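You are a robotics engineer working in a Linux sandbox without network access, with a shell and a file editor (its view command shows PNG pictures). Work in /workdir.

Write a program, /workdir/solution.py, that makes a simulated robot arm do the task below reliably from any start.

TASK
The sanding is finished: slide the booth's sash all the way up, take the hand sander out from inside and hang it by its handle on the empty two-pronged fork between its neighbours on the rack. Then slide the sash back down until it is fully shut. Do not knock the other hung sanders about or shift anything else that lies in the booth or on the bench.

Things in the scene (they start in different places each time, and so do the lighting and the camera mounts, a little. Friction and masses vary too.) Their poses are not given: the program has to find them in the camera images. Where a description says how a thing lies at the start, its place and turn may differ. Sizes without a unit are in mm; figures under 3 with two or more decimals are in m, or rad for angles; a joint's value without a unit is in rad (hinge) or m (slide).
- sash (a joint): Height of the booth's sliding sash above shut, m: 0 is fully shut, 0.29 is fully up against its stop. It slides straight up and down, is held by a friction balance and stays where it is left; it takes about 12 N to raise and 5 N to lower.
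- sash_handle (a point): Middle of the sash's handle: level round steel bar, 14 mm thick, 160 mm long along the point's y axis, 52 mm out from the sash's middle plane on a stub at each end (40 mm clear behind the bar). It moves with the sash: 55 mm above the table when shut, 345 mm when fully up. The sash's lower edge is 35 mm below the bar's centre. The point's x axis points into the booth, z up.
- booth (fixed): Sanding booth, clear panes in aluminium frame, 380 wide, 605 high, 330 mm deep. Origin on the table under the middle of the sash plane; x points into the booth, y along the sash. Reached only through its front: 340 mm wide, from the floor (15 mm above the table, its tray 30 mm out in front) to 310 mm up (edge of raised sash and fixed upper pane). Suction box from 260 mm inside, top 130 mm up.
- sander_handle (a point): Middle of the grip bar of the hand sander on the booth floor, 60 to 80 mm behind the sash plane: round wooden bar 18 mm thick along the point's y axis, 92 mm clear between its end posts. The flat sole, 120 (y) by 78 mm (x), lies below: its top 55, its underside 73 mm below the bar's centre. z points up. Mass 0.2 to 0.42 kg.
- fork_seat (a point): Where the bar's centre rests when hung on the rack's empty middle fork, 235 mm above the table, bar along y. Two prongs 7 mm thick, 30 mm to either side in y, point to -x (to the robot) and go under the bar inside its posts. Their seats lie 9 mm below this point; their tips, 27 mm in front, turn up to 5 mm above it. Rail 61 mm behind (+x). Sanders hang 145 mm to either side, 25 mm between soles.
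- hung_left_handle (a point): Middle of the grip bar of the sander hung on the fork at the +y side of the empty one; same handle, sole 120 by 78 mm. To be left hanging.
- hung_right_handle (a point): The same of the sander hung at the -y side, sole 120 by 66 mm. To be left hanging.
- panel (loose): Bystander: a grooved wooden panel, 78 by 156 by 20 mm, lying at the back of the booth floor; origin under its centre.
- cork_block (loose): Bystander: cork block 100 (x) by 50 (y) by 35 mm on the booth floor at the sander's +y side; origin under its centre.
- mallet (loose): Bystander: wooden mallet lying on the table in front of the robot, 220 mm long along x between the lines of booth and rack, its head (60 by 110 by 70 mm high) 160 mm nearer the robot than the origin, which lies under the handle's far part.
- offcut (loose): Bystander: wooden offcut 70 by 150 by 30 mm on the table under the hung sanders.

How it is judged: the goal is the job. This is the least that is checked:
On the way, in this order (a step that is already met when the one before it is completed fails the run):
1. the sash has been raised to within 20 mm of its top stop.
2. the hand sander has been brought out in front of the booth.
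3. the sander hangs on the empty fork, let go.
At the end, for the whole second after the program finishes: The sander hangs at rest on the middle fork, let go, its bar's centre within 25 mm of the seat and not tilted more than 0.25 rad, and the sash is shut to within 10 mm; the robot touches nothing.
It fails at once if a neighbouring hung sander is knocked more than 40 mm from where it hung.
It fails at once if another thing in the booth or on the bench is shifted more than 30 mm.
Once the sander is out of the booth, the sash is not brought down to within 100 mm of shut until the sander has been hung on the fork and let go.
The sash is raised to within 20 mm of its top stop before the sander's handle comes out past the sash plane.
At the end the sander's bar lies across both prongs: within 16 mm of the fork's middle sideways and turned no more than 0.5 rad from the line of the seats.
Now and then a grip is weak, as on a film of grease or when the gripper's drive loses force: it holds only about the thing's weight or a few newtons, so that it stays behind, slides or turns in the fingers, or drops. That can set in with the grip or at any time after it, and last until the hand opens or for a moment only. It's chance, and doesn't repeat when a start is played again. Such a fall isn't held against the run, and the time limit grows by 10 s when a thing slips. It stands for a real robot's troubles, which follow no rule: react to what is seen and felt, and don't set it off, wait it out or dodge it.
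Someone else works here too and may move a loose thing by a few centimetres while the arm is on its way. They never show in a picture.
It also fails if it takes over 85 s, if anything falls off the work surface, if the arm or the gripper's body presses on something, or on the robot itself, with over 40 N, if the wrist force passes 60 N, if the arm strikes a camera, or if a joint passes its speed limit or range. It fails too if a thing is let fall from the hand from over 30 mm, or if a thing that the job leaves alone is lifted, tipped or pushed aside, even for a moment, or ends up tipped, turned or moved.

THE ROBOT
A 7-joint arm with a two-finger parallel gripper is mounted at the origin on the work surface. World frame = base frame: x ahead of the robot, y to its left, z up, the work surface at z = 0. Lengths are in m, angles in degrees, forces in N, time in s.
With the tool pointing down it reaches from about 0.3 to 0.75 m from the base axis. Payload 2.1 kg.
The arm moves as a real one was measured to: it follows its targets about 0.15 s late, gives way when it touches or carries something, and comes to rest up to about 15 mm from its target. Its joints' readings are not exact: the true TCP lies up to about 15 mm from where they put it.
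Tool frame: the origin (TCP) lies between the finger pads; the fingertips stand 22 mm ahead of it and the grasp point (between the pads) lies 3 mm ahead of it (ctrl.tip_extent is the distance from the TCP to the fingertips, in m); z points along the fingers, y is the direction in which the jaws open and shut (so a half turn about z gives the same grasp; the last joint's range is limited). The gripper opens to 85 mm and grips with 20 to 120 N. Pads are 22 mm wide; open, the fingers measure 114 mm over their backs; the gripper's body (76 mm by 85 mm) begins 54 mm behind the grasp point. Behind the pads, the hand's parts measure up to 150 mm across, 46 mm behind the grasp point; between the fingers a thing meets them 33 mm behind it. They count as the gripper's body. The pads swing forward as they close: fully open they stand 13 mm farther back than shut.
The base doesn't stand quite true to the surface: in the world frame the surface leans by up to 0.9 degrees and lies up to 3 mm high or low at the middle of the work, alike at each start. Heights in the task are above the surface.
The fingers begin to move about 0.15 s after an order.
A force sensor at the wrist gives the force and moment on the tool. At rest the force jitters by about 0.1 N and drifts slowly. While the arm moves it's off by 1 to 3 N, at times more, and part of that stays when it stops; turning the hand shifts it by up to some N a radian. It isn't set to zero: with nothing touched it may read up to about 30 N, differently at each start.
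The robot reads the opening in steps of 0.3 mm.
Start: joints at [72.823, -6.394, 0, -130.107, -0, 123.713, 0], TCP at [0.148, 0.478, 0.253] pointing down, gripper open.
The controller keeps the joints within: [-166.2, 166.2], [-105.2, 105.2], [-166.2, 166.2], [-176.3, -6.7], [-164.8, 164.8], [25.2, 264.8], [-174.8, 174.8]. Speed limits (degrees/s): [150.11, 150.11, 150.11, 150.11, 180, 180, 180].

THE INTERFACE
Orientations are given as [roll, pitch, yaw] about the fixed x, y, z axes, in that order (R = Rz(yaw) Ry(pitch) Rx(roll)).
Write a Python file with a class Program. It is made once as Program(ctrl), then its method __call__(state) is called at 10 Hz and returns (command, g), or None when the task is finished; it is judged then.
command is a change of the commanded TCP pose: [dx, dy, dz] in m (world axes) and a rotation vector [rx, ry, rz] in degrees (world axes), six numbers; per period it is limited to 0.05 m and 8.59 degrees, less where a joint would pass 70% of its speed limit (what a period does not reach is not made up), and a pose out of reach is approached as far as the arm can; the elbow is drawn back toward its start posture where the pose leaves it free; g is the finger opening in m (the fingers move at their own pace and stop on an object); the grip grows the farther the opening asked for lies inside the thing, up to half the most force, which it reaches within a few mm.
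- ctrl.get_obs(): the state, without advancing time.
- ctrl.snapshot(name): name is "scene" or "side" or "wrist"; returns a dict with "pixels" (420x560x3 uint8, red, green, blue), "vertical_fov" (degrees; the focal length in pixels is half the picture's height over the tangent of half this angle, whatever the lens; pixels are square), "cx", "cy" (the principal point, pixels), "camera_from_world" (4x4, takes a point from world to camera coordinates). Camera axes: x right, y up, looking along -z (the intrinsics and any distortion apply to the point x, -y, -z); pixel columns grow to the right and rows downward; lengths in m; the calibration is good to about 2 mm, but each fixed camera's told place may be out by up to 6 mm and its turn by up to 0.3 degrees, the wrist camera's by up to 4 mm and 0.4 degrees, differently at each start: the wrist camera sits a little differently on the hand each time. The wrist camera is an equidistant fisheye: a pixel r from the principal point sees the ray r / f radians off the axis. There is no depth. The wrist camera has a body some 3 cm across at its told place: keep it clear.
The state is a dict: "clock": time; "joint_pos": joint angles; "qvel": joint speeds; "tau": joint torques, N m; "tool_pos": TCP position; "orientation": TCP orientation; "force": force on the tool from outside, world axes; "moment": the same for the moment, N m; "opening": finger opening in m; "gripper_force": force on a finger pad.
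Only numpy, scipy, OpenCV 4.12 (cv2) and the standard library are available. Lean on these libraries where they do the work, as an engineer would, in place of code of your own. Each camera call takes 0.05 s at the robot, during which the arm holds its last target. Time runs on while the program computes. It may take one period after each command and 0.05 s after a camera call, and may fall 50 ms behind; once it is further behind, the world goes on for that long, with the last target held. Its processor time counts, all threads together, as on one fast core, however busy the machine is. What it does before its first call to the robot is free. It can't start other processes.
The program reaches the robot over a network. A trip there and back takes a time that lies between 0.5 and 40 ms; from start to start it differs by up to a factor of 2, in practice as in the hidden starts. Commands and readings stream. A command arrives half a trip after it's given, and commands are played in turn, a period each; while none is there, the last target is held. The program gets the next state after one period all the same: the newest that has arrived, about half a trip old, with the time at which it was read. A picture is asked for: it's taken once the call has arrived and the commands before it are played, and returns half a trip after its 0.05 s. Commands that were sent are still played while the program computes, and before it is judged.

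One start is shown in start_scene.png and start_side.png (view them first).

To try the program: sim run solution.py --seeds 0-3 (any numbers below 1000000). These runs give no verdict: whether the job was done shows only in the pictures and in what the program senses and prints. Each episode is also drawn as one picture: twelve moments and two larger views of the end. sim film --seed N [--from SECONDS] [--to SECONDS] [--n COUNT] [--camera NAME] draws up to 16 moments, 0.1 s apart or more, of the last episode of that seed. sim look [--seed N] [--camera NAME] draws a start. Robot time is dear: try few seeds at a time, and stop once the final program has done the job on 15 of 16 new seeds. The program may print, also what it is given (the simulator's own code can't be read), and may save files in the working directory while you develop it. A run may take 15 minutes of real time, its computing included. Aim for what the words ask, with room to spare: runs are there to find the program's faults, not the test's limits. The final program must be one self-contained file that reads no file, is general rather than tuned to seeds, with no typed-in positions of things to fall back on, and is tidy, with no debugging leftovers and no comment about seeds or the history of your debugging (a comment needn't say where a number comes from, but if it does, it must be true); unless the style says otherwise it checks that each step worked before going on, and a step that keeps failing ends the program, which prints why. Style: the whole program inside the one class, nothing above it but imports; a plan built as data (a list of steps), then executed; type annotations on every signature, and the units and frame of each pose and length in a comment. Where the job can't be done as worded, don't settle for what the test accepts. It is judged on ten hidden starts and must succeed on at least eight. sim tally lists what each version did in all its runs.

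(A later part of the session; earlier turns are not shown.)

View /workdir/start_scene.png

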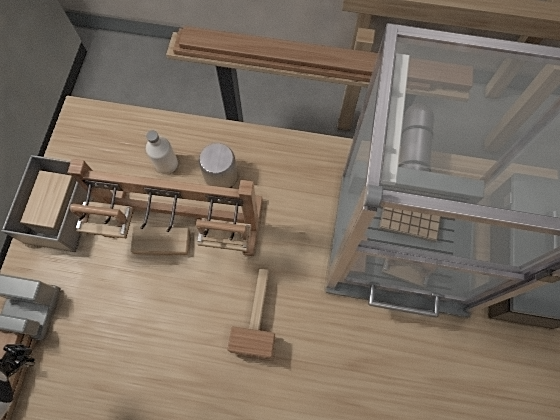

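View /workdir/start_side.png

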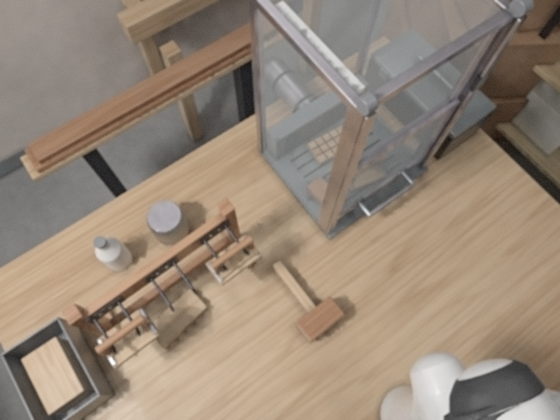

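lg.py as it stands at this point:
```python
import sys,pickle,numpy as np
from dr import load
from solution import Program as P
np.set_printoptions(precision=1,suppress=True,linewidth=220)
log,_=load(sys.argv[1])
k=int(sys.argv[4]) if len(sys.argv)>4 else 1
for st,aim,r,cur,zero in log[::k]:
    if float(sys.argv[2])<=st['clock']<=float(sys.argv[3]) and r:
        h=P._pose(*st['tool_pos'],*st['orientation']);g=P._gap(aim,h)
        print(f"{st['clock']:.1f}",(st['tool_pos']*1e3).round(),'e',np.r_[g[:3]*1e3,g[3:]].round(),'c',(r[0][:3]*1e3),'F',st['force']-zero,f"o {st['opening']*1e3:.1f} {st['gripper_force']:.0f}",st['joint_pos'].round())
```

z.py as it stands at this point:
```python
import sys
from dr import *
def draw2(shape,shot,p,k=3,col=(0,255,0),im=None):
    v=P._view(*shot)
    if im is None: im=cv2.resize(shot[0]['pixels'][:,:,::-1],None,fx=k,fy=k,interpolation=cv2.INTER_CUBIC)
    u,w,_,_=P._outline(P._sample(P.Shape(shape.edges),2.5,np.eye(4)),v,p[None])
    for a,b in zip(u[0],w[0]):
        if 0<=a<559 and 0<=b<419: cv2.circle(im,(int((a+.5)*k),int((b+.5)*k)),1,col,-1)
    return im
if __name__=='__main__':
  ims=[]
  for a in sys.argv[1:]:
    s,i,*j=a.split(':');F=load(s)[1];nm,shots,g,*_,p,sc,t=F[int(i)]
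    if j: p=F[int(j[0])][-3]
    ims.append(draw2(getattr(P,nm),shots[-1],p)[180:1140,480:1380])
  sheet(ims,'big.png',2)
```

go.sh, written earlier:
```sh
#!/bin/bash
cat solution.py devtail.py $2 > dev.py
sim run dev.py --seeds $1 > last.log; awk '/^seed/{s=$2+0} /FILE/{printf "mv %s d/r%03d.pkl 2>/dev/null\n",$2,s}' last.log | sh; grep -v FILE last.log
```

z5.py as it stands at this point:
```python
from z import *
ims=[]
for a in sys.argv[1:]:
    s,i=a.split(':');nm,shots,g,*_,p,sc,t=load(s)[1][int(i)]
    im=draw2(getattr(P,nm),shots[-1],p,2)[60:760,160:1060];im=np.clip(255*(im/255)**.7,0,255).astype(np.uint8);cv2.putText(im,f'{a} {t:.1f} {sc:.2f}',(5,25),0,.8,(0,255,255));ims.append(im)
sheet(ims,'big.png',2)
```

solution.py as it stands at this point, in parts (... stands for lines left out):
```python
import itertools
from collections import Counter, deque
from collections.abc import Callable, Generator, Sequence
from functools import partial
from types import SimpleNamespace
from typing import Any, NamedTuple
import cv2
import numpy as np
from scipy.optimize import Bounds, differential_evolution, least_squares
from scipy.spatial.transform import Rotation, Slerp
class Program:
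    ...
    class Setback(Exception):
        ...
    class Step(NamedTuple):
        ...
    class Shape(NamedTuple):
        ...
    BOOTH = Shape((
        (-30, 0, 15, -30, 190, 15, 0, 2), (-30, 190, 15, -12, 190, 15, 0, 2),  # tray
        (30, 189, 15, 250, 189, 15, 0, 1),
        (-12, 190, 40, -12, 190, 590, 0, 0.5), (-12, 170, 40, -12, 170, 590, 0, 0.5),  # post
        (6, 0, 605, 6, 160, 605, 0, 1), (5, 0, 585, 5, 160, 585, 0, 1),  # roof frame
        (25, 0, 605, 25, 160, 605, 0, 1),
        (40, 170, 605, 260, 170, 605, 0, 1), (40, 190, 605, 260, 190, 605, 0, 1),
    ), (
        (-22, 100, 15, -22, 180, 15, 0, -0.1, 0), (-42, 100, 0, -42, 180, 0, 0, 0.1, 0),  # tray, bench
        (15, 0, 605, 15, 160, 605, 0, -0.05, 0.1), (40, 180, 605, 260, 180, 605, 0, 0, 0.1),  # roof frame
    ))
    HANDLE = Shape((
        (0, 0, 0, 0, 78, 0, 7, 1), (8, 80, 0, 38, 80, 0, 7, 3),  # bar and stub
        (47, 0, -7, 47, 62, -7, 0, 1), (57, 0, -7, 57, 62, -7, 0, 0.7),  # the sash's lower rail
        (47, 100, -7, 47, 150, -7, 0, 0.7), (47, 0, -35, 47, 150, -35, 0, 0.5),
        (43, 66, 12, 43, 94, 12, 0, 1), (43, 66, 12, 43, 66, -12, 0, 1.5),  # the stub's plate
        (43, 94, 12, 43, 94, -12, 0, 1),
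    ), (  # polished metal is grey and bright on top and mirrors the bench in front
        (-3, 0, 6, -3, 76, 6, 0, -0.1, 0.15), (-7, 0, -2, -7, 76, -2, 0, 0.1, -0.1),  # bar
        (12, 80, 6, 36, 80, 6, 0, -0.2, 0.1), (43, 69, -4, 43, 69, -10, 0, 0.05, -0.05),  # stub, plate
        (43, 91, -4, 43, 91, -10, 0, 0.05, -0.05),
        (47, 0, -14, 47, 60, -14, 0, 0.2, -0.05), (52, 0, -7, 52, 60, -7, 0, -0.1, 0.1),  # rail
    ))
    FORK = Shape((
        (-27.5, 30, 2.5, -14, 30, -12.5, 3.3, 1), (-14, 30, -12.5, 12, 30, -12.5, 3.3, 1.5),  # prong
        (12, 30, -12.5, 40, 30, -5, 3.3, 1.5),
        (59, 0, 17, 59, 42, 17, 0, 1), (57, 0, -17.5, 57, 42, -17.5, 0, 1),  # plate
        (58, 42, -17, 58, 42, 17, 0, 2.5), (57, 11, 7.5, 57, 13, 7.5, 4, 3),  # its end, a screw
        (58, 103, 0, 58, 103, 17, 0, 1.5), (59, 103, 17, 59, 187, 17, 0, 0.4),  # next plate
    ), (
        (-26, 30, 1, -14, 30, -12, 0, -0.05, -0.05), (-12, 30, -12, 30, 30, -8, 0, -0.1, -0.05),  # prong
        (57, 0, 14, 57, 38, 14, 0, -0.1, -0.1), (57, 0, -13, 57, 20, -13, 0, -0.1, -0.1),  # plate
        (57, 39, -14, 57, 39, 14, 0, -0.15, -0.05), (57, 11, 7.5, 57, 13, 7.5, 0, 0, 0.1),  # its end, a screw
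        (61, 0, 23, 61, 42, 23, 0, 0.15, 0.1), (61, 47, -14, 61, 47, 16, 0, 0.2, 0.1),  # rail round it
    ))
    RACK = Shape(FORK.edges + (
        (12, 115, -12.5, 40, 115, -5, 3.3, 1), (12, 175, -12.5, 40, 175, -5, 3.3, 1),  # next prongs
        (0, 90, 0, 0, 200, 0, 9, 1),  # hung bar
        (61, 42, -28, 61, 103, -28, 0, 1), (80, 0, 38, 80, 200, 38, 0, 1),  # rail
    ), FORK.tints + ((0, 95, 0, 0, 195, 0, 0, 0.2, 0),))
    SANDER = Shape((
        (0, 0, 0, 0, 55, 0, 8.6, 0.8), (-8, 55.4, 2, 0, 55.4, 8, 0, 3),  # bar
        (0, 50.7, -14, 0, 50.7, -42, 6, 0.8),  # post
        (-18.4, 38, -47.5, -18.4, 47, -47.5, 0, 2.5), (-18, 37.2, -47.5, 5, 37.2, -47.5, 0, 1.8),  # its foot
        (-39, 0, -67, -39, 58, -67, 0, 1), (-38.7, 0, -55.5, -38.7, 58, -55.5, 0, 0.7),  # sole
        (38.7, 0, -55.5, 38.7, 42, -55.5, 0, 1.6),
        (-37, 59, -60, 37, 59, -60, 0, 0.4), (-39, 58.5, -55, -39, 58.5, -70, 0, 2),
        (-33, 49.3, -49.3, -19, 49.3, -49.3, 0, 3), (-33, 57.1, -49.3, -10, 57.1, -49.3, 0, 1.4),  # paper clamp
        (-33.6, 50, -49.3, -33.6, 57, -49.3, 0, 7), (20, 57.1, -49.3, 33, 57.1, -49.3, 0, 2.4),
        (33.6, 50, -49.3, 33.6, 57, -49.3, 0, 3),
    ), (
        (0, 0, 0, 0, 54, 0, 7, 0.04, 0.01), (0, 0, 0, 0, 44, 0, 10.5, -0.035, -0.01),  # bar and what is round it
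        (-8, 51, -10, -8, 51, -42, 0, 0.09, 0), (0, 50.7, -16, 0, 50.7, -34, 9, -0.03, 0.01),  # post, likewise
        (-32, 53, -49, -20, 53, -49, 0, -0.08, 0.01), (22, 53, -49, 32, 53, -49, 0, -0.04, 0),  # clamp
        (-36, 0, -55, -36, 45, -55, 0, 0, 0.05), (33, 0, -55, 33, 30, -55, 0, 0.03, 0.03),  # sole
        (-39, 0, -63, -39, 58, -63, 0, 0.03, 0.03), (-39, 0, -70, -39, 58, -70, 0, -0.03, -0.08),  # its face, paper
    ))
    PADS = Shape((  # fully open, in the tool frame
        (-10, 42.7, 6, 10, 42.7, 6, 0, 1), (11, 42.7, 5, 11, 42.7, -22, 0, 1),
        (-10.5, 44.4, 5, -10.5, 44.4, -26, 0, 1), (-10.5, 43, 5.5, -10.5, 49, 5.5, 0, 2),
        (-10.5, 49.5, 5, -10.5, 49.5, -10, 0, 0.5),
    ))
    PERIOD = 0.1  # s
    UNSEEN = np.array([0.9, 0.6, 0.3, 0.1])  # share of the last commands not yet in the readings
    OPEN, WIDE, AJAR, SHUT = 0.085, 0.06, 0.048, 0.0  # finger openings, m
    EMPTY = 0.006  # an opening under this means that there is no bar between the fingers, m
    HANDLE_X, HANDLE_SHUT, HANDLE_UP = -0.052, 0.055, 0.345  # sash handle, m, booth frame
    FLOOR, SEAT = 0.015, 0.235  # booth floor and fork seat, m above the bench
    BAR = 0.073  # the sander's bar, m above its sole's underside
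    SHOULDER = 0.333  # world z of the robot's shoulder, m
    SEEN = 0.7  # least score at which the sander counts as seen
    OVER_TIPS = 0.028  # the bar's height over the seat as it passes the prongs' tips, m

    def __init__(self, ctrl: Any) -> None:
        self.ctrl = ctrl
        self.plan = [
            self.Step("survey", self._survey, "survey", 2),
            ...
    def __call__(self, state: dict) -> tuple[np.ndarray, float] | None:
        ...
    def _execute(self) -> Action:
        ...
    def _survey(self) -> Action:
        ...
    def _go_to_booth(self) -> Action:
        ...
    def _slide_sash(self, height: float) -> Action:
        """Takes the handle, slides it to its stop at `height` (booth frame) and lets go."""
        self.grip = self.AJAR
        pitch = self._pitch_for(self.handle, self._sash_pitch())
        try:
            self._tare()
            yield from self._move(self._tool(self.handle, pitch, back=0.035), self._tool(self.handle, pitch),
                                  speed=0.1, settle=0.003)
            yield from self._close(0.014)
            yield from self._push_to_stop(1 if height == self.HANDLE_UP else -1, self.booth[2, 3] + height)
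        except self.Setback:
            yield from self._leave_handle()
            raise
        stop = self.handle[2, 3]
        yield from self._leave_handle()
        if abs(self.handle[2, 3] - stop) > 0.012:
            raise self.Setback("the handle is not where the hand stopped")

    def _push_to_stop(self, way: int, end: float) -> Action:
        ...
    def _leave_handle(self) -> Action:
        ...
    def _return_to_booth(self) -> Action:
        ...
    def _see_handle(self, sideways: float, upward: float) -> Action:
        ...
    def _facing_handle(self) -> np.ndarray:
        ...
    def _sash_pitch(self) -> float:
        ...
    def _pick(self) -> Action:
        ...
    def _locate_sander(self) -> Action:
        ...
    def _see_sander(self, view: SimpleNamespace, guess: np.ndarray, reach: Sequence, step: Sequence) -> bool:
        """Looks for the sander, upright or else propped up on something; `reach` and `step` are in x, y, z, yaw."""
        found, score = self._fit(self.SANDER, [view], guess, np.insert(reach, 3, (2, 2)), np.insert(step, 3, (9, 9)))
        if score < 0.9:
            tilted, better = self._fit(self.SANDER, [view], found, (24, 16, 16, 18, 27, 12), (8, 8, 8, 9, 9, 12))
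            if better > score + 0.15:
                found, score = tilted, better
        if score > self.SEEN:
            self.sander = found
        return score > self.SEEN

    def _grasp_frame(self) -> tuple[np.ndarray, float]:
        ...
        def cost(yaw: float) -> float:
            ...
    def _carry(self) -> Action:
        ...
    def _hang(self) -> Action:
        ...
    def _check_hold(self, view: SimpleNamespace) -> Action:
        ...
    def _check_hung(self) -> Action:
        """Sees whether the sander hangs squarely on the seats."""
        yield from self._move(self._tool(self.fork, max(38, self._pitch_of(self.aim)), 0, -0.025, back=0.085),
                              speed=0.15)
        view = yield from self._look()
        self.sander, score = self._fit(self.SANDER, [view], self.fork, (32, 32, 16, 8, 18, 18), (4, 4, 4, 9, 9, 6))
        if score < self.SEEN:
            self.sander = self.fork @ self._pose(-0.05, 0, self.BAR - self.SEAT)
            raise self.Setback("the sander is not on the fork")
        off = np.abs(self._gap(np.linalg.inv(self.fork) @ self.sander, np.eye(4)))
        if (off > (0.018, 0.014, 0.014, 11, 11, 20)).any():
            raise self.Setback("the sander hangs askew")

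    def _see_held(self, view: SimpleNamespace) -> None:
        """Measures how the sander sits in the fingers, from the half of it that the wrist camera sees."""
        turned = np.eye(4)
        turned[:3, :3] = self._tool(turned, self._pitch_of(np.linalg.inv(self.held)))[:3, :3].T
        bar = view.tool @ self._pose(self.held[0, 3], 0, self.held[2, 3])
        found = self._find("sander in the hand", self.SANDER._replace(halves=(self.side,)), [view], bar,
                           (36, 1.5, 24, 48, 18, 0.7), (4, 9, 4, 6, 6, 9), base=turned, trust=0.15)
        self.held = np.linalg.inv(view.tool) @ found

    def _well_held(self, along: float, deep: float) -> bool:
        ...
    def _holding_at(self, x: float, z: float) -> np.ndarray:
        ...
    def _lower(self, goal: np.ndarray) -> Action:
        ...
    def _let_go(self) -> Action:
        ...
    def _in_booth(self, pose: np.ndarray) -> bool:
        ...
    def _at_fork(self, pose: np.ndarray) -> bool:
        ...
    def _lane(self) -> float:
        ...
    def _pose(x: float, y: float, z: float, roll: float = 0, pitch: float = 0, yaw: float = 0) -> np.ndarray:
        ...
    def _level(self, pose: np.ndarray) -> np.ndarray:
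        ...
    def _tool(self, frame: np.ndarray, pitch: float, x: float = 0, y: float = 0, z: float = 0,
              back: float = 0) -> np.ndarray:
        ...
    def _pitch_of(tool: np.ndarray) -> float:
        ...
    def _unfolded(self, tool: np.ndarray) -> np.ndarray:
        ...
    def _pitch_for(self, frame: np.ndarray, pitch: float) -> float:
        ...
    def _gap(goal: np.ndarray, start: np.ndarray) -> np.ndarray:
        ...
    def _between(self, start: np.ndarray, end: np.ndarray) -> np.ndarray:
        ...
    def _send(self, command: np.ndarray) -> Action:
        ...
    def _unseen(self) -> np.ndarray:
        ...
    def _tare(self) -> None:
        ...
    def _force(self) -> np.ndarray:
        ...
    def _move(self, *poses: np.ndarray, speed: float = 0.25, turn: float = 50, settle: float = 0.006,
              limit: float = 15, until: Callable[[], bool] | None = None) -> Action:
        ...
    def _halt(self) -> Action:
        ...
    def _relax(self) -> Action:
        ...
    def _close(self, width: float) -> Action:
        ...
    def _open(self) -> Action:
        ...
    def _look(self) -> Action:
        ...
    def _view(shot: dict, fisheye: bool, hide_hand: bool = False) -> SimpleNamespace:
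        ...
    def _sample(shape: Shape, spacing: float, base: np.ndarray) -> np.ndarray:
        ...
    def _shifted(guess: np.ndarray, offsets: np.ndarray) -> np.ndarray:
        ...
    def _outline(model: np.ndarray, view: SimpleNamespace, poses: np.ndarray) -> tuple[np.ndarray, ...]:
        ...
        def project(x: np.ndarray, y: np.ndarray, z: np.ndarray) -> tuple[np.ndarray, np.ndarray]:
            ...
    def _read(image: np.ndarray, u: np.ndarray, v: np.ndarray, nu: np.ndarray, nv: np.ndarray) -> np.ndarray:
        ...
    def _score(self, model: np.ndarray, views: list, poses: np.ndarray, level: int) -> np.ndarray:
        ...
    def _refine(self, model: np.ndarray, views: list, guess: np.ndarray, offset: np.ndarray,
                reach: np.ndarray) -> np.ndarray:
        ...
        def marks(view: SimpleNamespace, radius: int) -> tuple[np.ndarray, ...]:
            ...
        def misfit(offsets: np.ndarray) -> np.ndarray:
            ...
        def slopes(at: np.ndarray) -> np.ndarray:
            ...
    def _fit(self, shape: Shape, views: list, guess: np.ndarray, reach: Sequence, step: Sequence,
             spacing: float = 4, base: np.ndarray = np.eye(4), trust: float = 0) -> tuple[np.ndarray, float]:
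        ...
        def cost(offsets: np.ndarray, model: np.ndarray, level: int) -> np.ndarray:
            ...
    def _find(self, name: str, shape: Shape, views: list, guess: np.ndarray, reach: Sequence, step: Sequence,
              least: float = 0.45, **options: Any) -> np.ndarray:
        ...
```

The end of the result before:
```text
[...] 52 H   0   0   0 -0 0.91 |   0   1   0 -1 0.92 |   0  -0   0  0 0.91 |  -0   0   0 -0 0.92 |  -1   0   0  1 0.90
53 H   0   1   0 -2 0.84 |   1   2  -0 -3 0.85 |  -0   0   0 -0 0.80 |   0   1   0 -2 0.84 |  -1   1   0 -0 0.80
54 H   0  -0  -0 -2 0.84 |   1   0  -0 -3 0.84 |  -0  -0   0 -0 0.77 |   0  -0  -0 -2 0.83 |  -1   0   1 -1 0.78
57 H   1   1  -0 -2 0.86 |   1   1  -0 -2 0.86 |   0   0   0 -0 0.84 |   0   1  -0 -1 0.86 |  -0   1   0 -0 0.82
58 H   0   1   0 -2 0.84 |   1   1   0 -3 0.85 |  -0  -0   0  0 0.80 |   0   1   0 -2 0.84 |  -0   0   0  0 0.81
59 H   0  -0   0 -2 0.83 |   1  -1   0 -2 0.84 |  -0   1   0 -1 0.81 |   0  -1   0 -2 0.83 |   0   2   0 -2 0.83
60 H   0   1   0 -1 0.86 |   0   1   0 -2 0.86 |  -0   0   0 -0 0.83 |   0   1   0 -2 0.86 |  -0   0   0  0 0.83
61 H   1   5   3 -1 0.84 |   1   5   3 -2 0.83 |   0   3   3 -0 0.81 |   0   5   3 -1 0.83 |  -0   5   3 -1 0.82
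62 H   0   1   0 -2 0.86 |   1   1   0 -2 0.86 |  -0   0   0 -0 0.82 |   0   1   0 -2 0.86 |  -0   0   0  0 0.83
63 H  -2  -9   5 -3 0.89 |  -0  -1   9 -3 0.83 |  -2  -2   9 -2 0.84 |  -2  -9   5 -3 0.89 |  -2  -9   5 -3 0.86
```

```bash
cd /workdir && export OMP_NUM_THREADS=1; python3 - <<'E'
s=open('solution.py').read()
def rep(a,b,n=1):
    global s
    assert s.count(a)==n,(a,s.count(a))
    s=s.replace(a,b)
rep("SEEN = 0.7","SEEN = 0.5")
rep("if score < 0.9:","if score < 0.65:")
rep("better > score + 0.15","better > score + 0.1")
rep("trust=0.15","trust=0.06")
rep("(32, 32, 16, 8, 18, 18), (4, 4, 4, 9, 9, 6))","(30, 30, 20, 14, 8, 24), (5, 5, 5, 15, 9, 8))")
rep("abs(self.handle[2, 3] - stop) > 0.012","abs(self.handle[2, 3] - stop) > 0.015")
open('solution.py','w').write(s)
E
./go.sh 22,8,17,7 | grep -v -e PADS -e peaks
```

```text
seed 22: ran (45.35 s, 2.21 s of it while the program computed)
  printed:
    0.0 == survey [  73.   -6.    0. -130.   -0.  124.    0.]
    0.1   BOOTH [ 579.3 -148.2   -1.5    0.2    0.     1.6] d [  29.3 -148.2   -1.5    0.2    0.     1.6] 0.55
    0.1   RACK [484.2 277.2 235.6   0.   -0.    9.6] d [-65.8 277.2   0.6   0.   -0.    9.6] 0.6
    0.1 == go to the booth [  73.   -6.    0. -130.   -0.  124.   -0.]
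    5.3   HANDLE [ 540.  -154.1   93.4   -0.3   -0.2    2.8] d [ 12.5  -4.8 -10.1  -0.3  -0.2   1.2] 1.02
    7.1   HANDLE [ 539.9 -151.1   93.7   -0.2   -0.2    2.8] d [ 0.   2.9  0.3 -0.2 -0.2  0. ] 1.09
    7.1 == raise the sash [  65.  -16.  -93. -164.  -20.  203. -106.]
    15.0   HANDLE [ 540.9 -157.   346.8   -0.3   -0.7    2.9] d [ 0.7 -6.  -2.9 -0.3 -0.7  0.1] 0.97
    15.0 == pick up the sander [   6.  -46.  -24. -162.   13.  172. -125.]
    16.9   SANDER [ 662.5 -204.    94.2   -1.4   -0.5   -2.8] d [  7.  -53.    7.7  -1.4  -0.5  -5.6] 0.93
    18.4   SANDER [ 661.8 -205.9   92.1   -0.8   -0.5   -2. ] d [-0.5 -1.9 -2.1 -0.8 -0.5  0.8] 0.92
    21.5   SANDER [ 666.  -207.6  111.3   -0.6    0.    -2.9] d [ 0.6  0.1  2.   0.1 -0.9 -0.4] 0.9
    21.5 == carry it to the rack [ 102.  -68. -115. -128.   11.  220. -163.]
    26.4 == hang it [  -5.  -34.   64. -168.   51.  182.  -89.]
    26.6   FORK [482.  279.2 241.2  -0.2   0.2  10.3] d [-1.8  2.3  5.6 -0.2  0.2  0.7] 0.92
    26.6   SANDER [369.3 252.1 215.6   0.8  18.1  10.1] d [ 0.3  0.1 -0.5 -0.8 -0.4 -0.5] 0.82
    28.8   SANDER [419.1 269.8 270.2   0.1   0.5  10.2] d [-0.1  0.3  0.   0.6 -0.7 -0.6] 0.85
    34.0   SANDER [485.3 278.5 239.6  -0.8   1.5  10.9] d [ 3.1 -1.2 -1.5 -0.8  1.5  0.6] 0.84
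    34.0 == return to the booth [ -12.  -39.   57. -164.    1.  184.  -49.]
    36.9   HANDLE [ 541.1 -156.8  345.8   -0.4   -0.9    2.9] d [ 0.2  0.2 -0.9 -0.4 -0.9 -0. ] 1.01
    36.9 == shut the sash [  12.  -45.  -34. -160.  -10.  172. -109.]
    44.0   HANDLE [ 541.7 -152.9   56.3   -0.2   -0.5    2.8] d [ 0.8  3.9 -0.5 -0.2 -0.5 -0.1] 1.0
    Done: the sander hangs on the fork and the sash is shut.
seed 8: ran (44.85 s, 2.03 s of it while the program computed)
  printed:
    0.0 == survey [  73.   -6.    0. -130.    0.  124.    0.]
    0.1   BOOTH [491.2 320.5   0.4  -0.1  -0.3   2.6] d [-58.8 320.5   0.4  -0.1  -0.3   2.6] 0.45
    0.1   RACK [ 520.3 -293.   235.5    0.    -0.    -7.1] d [ -29.7 -293.     0.5    0.    -0.    -7.1] 0.55
    0.1 == go to the booth [  73.   -6.    0. -130.    0.  124.    0.]
    5.0   HANDLE [441.7 325.2  93.5   0.1  -0.4   3.5] d [  2.7   6.9 -11.9   0.1  -0.4   0.9] 0.93
    6.1   HANDLE [439.3 326.   90.9   0.1  -0.3   3.8] d [-2.3  1.  -2.5  0.1 -0.3  0.3] 0.93
    6.1 == raise the sash [ -34.  -37.   81. -163.  -19.  187.  161.]
    14.0   HANDLE [442.3 322.9 351.5   0.3  -0.6   3.6] d [ 2.9 -3.3 -0.6  0.3 -0.6 -0.2] 0.98
    14.0 == pick up the sander [  10.  -49.   35. -157.  -22.  157.  149.]
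    15.8   SANDER [554.3 292.5  92.4   0.   -0.2  -3.1] d [ -2.2 -37.4   4.1   0.   -0.2  -6.8] 0.85
    17.3   SANDER [556.2 291.7  90.   -0.3  -0.5  -3.6] d [ 1.9 -0.7 -2.4 -0.3 -0.5 -0.4] 0.86
    20.5   SANDER [556.8 294.8 109.6   1.7  -0.3  -3.1] d [-0.3  0.   0.3  0.2 -0.5 -0. ] 0.83
    20.5 == carry it to the rack [ -81.  -52.  113. -138.  -17.  198.  169.]
    25.4 == hang it [  22.  -31.  -75. -165.  -32.  193.   70.]
    25.4   FORK [ 515.2 -289.3  236.4   -0.7   -0.2   -5.1] d [-5.5  3.1  1.  -0.7 -0.2  2.1] 1.21
    25.4   SANDER [ 410.8 -275.9  236.    -1.1    0.2   -7.7] d [ 0.  -0.2  0.1 -0.4 -0.4  0.2] 0.71
    27.1   SANDER [ 452.  -284.6  262.6    0.4   -0.1   -4.7] d [ 0.1  0.1  0.8  0.  -0.6  0.1] 0.72
    32.0   SANDER [ 511.7 -291.7  238.2   -0.2   -2.3   -5.3] d [-3.3 -2.7  1.8 -0.2 -2.3 -0.2] 0.69
    32.0 == return to the booth [  25.  -37.  -66. -155.    7.  180.   39.]
    36.2   HANDLE [442.6 323.  351.2   0.2  -0.9   3.6] d [ 0.3  0.  -0.2  0.2 -0.9  0. ] 1.0
    36.2 == shut the sash [  -1.  -56.   47. -157.    8.  158.  127.]
    43.5   HANDLE [428.8 324.5  67.9  -0.   -0.4   3. ] d [-13.7   2.4   9.   -0.   -0.4  -0.6] 0.87
    Done: the sander hangs on the fork and the sash is shut.
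seed 17: ran (47.5 s, 1.97 s of it while the program computed)
  printed:
    0.0 == survey [  73.   -6.    0. -130.    0.  124.    0.]
    0.1   BOOTH [580.6 322.9   2.    0.1   0.1  -1.2] d [ 30.6 322.9   2.    0.1   0.1  -1.2] 0.47
    0.1   RACK [ 508.4 -281.   235.3    0.    -0.     1.5] d [ -41.6 -281.     0.3    0.    -0.     1.5] 0.59
    0.1 == go to the booth [  73.   -6.    0. -130.    0.  124.   -0.]
    4.9   HANDLE [536.3 320.5  60.6  -0.1  -0.4  -0.3] d [  7.8  -3.3 -46.4  -0.1  -0.4   0.9] 0.75
    6.7   HANDLE [532.4 322.3  58.1   0.   -0.3   0. ] d [-3.9  1.8 -2.6  0.  -0.3  0.3] 0.88
    6.7 == raise the sash [ -67.  -37.  102. -148.  -29.  190.  170.]
    15.3   HANDLE [536.7 320.  349.7   0.1  -0.4  -0.1] d [ 4.3 -2.3 -2.4  0.1 -0.4 -0.1] 0.99
    15.3 == pick up the sander [ -11.  -38.   46. -146.  -22.  164.  149.]
    17.2   SANDER [647.  306.9  91.8  -0.1   0.4  11.2] d [ -1.7 -13.    1.7  -0.1   0.4  11.3] 0.84
    18.6   SANDER [645.7 305.4  89.4  -0.5   0.2  10.8] d [-1.5 -1.2 -2.4 -0.5  0.2 -0.4] 0.79
    21.9   SANDER [650.7 304.9 109.1   0.3   1.   10.9] d [ 1.5  0.   2.6 -1.1 -0.3 -0. ] 0.76
    21.9 == carry it to the rack [-106.  -52.  122. -121.  -31.  207.  162.]
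    27.1 == hang it [  22.  -47.  -83. -162.  -44.  180.   64.]
    27.7   FORK [ 500.3 -284.2  236.6   -0.2   -0.     1.7] d [-8.2 -3.   1.2 -0.2 -0.   0.2] 0.89
    27.7   SANDER [ 395.  -276.   232.8    0.2   -1.1    2.2] d [-0.2  0.1 -0.9  0.4  0.2  0. ] 0.74
    29.4   SANDER [ 436.7 -287.8  260.7   -0.2    0.6    1.6] d [-0.1 -0.1 -0.6 -0.   0.3  0.1] 0.75
    34.5   SANDER [ 496.3 -288.3  238.4   -0.7   -1.7    1.3] d [-4.1 -4.   1.8 -0.7 -1.7 -0.4] 0.72
    34.5 == return to the booth [  23.  -41.  -66. -154.   12.  172.   27.]
    38.8   HANDLE [536.5 320.4 349.9  -0.   -0.8  -0. ] d [-0.2  0.4  0.1 -0.  -0.8  0.1] 0.93
    38.8 == shut the sash [ -21.  -45.   57. -147.    7.  165.  127.]
    46.1   HANDLE [533.  323.3  56.5   0.1  -0.4   0. ] d [-3.5  2.9 -2.   0.1 -0.4  0.1] 0.8
    Done: the sander hangs on the fork and the sash is shut.
seed 7: ran (46.03 s, 1.97 s of it while the program computed)
  printed:
    0.0 == survey [  73.   -6.    0. -130.    0.  124.   -0.]
    0.1   BOOTH [ 540.9 -313.8   -0.6    0.1   -0.1   -2.6] d [  -9.1 -313.8   -0.6    0.1   -0.1   -2.6] 0.46
    0.1   RACK [540.9 180.9 233.6   0.    0.   -8.1] d [ -9.1 180.9  -1.4   0.    0.   -8.1] 0.52
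    0.1 == go to the booth [  73.   -6.    0. -130.    0.  124.   -0.]
    5.5   HANDLE [ 496.4 -317.9   85.7   -0.3   -0.2   -1.1] d [  7.8  -6.1 -18.6  -0.3  -0.2   1.5] 1.09
    6.9   HANDLE [ 497.2 -316.1   86.9   -0.2   -0.4   -0.8] d [ 0.7  1.8  1.2 -0.2 -0.4  0.3] 1.18
    6.9 == raise the sash [  50.  -34.  -96. -156.   -5.  189. -140.]
    14.4   HANDLE [ 496.3 -320.1  344.8   -0.5   -0.4   -0.9] d [-0.8 -4.  -1.7 -0.5 -0.4 -0. ] 1.09
    14.4 == pick up the sander [   4.  -43.  -42. -152.   19.  163. -147.]
    16.2   SANDER [ 610.3 -360.4   91.2   -0.9   -1.    -2.8] d [  2.5 -38.6   3.8  -0.9  -1.   -1.9] 0.9
    17.6   SANDER [ 609.  -360.7   90.3   -1.6    0.1   -3.3] d [-1.2 -0.4 -0.9 -1.6  0.1 -0.5] 0.86
    20.8   SANDER [ 614.4 -362.7  110.4   -1.6    1.5   -2.8] d [ 0.9  0.5  2.4  1.9 -0.3 -0.2] 0.87
    20.8 == carry it to the rack [  84.  -68. -114. -124.    8.  202. -171.]
    26.2 == hang it [ -39.  -41.   98. -167.   49.  202.  -62.]
    26.5   FORK [531.4 186.  237.6  -0.4   0.2  -7.3] d [-10.1   3.7   4.   -0.4   0.2   0.8] 0.87
    26.5   SANDER [431.1 187.7 224.7  -1.3  -1.5  -8.7] d [ 0.3  0.3 -0.  -0.1 -0.5 -0.6] 0.86
    28.1   SANDER [466.5 197.  260.2  -0.1   1.3  -6.6] d [-0.1  0.5  0.1  0.4 -0.4 -0.5] 0.85
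    33.4   SANDER [533.8 186.3 239.4  -1.6   0.9  -8.2] d [ 2.3  0.6  1.8 -1.6  0.9 -0.9] 0.68
    33.4 == return to the booth [ -29.  -39.   63. -160.   -6.  178.  -37.]
    37.3   HANDLE [ 496.7 -320.   344.1   -0.4   -0.4   -0.9] d [ 0.4  0.1 -0.7 -0.4 -0.4 -0.1] 1.09
    37.3 == shut the sash [  11.  -48.  -51. -152.   -3.  163. -131.]
    44.7   HANDLE [ 497.1 -316.6   54.4   -0.2   -0.3   -0.9] d [ 0.3  3.4 -2.5 -0.2 -0.3 -0. ] 1.1
    Done: the sander hangs on the fork and the sash is shut.
seed 7 drawn, picture: /workdir/pics/film_40_7.png
seed 8 drawn, picture: /workdir/pics/film_40_8.png
seed 17 drawn, picture: /workdir/pics/film_40_17.png
seed 22 drawn, picture: /workdir/pics/film_40_22.png
4 run
```

```bash
cd /workdir && export OMP_NUM_THREADS=1; python3 lg.py 8 39.5 44; cat > z6.py <<'E'
from z import *
ims=[]
for a in sys.argv[1:]:
    s,i=a.split(':');nm,shots,g,*_,p,sc,t=load(s)[1][int(i)]
    im=draw2(getattr(P,nm),shots[-1],p,2)[:,160:1060];im=np.clip(255*(im/255)**.7,0,255).astype(np.uint8);cv2.putText(im,f'{a} {t:.1f} {sc:.2f}',(5,25),0,.8,(0,255,255));ims.append(im)
sheet(ims,'big.png',2)
E
python3 z6.py 8:14 17:14 17:3 8:12
```

View /workdir/big.png

View /workdir/pics/film_40_8.png

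```text
39.6 [437. 327. 227.] e [  3.  -4. 126.  -0.  -4.  -0.] c [  0.   0. -14.] F [-2.6 -1.9  6. ] o 11.9 59 [ -40.  -44.   85. -156.  -12.  190.  158.]
39.7 [437. 327. 214.] e [  3.  -4. 139.  -0.  -4.  -1.] c [  0.   0. -14.] F [-1.8 -0.3  6.9] o 11.9 59 [ -42.  -45.   88. -156.  -12.  192.  159.]
39.8 [437. 327. 201.] e [  3.  -4. 152.  -0.  -5.  -1.] c [  0.   0. -14.] F [-2.5  0.3  6. ] o 11.9 59 [ -44.  -45.   90. -156.  -12.  193.  160.]
39.9 [437. 327. 187.] e [  3.  -4. 166.  -0.  -6.  -1.] c [  0.   0. -14.] F [-1.7  0.2  6.4] o 11.9 59 [ -47.  -45.   93. -156.  -12.  194.  161.]
40.0 [437. 327. 173.] e [  3.  -4. 180.   0.  -6.  -1.] c [  0.   0. -14.] F [-1.2  0.   5.6] o 11.9 59 [ -49.  -46.   96. -155.  -12.  195.  162.]
40.1 [436. 327. 159.] e [  4.  -4. 193.   0.  -7.  -1.] c [  0.   0. -14.] F [ 0.3 -0.4  6.3] o 11.9 59 [ -51.  -47.   99. -155.  -12.  197.  163.]
40.2 [436. 327. 146.] e [  4.  -4. 207.   0.  -8.  -1.] c [  0.   0. -14.] F [-0.8 -0.8  6.3] o 11.9 59 [ -54.  -47.  101. -154.  -12.  198.  164.]
40.3 [436. 327. 132.] e [  4.  -4. 220.   0.  -8.  -1.] c [  0.   0. -14.] F [-0.8 -0.8  5.7] o 11.9 59 [ -56.  -48.  104. -154.  -12.  199.  165.]
40.4 [436. 327. 119.] e [  4.  -4. 234.   0.  -9.  -1.] c [  0.    0.  -11.1] F [-0.9  0.4  5.3] o 11.9 59 [ -58.  -49.  106. -153.  -11.  200.  166.]
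40.5 [436. 327. 105.] e [  4.  -4. 248.   0.  -9.  -1.] c [ 0.   0.  -7.7] F [-0.6 -0.2  6. ] o 11.9 59 [ -60.  -50.  109. -152.  -11.  200.  166.]
40.6 [436. 327.  92.] e [  4.  -4. 261.   0. -10.  -0.] c [ 0.   0.  -5.3] F [-1.5 -0.5  5.1] o 11.9 59 [ -62.  -51.  111. -152.  -11.  201.  167.]
40.7 [436. 327.  82.] e [  4.  -4. 271.   1. -10.  -0.] c [ 0.  0. -4.] F [-1.8  0.1  5.2] o 11.9 59 [ -64.  -52.  113. -151.  -10.  202.  167.]
40.8 [436. 327.  74.] e [  4.  -4. 279.   1. -11.  -0.] c [ 0.  0. -4.] F [-1.7 -0.1  4.2] o 11.9 59 [ -65.  -52.  114. -150.  -10.  202.  168.]
40.9 [436. 327.  69.] e [  4.  -4. 284.   1. -11.  -0.] c [ 0.  0. -4.] F [-2.6  0.5  4.6] o 11.9 59 [ -66.  -53.  115. -150.  -10.  202.  168.]
41.0 [436. 327.  65.] e [  4.  -4. 287.   1. -12.  -0.] c [ 0.  0. -4.] F [-3.1  0.4  4.6] o 11.9 59 [ -66.  -53.  115. -150.  -10.  202.  168.]
41.1 [436. 327.  62.] e [  4.  -4. 291.   1. -12.  -0.] c [ 0.  0. -4.] F [-2.9  0.1  4.8] o 11.9 59 [ -67.  -53.  116. -150.  -10.  202.  168.]
41.2 [436. 327.  59.] e [  4.  -4. 294.   1. -12.  -0.] c [-0.9  0.  -4. ] F [-11.2  -3.2  15.2] o 11.9 62 [ -68.  -53.  117. -149.  -10.  203.  168.]
41.3 [436. 327.  59.] e [  4.  -4. 294.   0. -12.  -0.] c [-0.8  0.  -4. ] F [-10.2  -4.2  17.3] o 11.9 62 [ -68.  -53.  117. -149.  -10.  203.  168.]
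41.4 [436. 327.  59.] e [  4.  -4. 294.   0. -12.  -0.] c [-1.6 -0.8  8.3] F [-10.6  -5.   20.8] o 11.9 62 [ -68.  -53.  117. -149.  -10.  203.  168.]
41.5 [436. 327.  59.] e [  4.  -4. 294.  -0. -12.  -0.] c [-1.6 -0.8  9.2] F [-10.5  -5.5  23.1] o 11.9 62 [ -68.  -53.  117. -149.  -10.  203.  168.]
41.6 [436. 327.  59.] e [  4.  -4. 294.  -0. -12.  -0.] c [-1.3 -0.6  7.6] F [-8.4 -4.2 19. ] o 11.9 62 [ -68.  -53.  117. -150.  -10.  203.  168.]
41.7 [436. 327.  59.] e [  4.  -4. 294.  -0. -12.  -0.] c [-0.9 -0.3  4.2] F [-5.7 -2.2 10.4] o 11.9 61 [ -68.  -53.  117. -150.  -10.  203.  168.]
41.8 [436. 327.  59.] e [0. 0. 0. 0. 0. 0.] c [0. 0. 0.] F [-1.1 -0.5  0.8] o 11.9 60 [ -68.  -53.  117. -150.  -10.  203.  168.]
41.9 [436. 327.  59.] e [-0. -0. -0. -0. -0.  0.] c [0. 0. 0.] F [ 1.8  0.3 -4.5] o 11.9 59 [ -68.  -53.  117. -150.  -10.  203.  168.]
42.0 [436. 327.  60.] e [-0. -0. -0. -0.  0.  0.] c [0. 0. 0.] F [ 0.1 -0.1 -0.7] o 16.6 0 [ -68.  -53.  117. -150.  -10.  203.  168.]
42.1 [437. 328.  62.] e [-1. -0. -3. -0.  0.  0.] c [0. 0. 0.] F [-0.3 -0.3  0.1] o 31.5 0 [ -68.  -53.  116. -150.  -10.  203.  168.]
42.2 [437. 328.  63.] e [-3. -0.  3.  0.  0.  0.] c [-3.2 -0.3  3.1] F [-0.5 -0.1  0.2] o 46.4 0 [ -68.  -52.  116. -150.  -10.  203.  168.]
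42.3 [436. 328.  63.] e [-9. -1.  9. -0. -0.  0.] c [-6.4 -0.6  6.3] F [ 0.1 -0.1  0.1] o 48.1 0 [ -67.  -52.  116. -150.  -10.  203.  168.]
42.4 [436. 328.  64.] e [-18.  -2.  18.  -0.  -0.   0.] c [-10.   -0.9   9.7] F [ 0.1 -0.1 -0.5] o 48.1 0 [ -67.  -52.  116. -150.  -10.  203.  168.]
42.5 [433. 328.  68.] e [-26.  -4.  24.  -0.   0.  -0.] c [-10.9  -2.3  10.6] F [ 0.9 -1.1 -0.5] o 48.1 0 [ -66.  -52.  115. -150.  -10.  203.  168.]
42.6 [427. 330.  77.] e [-26. -14.  27.  -1.   2.  -1.] c [-6.6 -9.  10.7] F [ 0.2  0.  -0.4] o 48.1 0 [ -64.  -51.  114. -152.  -10.  203.  168.]
42.7 [419. 331.  88.] e [-23. -22.  27.  -2.   3.  -1.] c [-6.2 -9.6  9.9] F [0.2 0.2 0.2] o 48.1 0 [ -60.  -50.  111. -153.  -10.  202.  168.]
42.8 [410. 327. 101.] e [-20. -26.  25.  -2.   4.  -0.] c [-5.7 -8.9  8.7] F [-0.8 -0.1  0.7] o 48.1 0 [ -56.  -48.  108. -155.  -10.  200.  167.]
42.9 [404. 318. 115.] e [-18. -22.  18.  -1.   5.   0.] c [-4.7 -5.2  4.7] F [-0.5  0.6 -0.4] o 48.1 0 [ -52.  -46.  104. -158.  -10.  198.  166.]
43.0 [400. 306. 128.] e [-15. -12.   8.  -0.   4.   1.] c [-2.8 -0.3 -0.7] F [0.1 0.6 0.3] o 48.1 0 [ -49.  -44.  100. -159.  -12.  196.  164.]
43.1 [395. 296. 136.] e [-10.  -2.   0.   0.   3.   1.] c [-1.   1.9 -2.3] F [0.7 0.1 0.8] o 48.1 0 [ -46.  -41.   95. -161.  -13.  194.  162.]
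43.2 [388. 291. 136.] e [-3.  3. -0.  0.  1.  1.] c [0. 0. 0.] F [0.3 0.  1. ] o 48.1 0 [ -43.  -38.   93. -162.  -14.  192.  161.]
43.3 [381. 291. 132.] e [ 5.  3.  4. -0. -1.  0.] c [0. 0. 0.] F [ 0.5 -0.1 -0.4] o 48.1 0 [ -43.  -35.   92. -163.  -14.  192.  160.]
43.4 [377. 293. 129.] e [ 9.  1.  7. -1. -2.  0.] c [0. 0. 0.] F [ 0.2 -0.7 -0.6] o 48.1 0 [ -43.  -34.   92. -163.  -15.  191.  160.]
```

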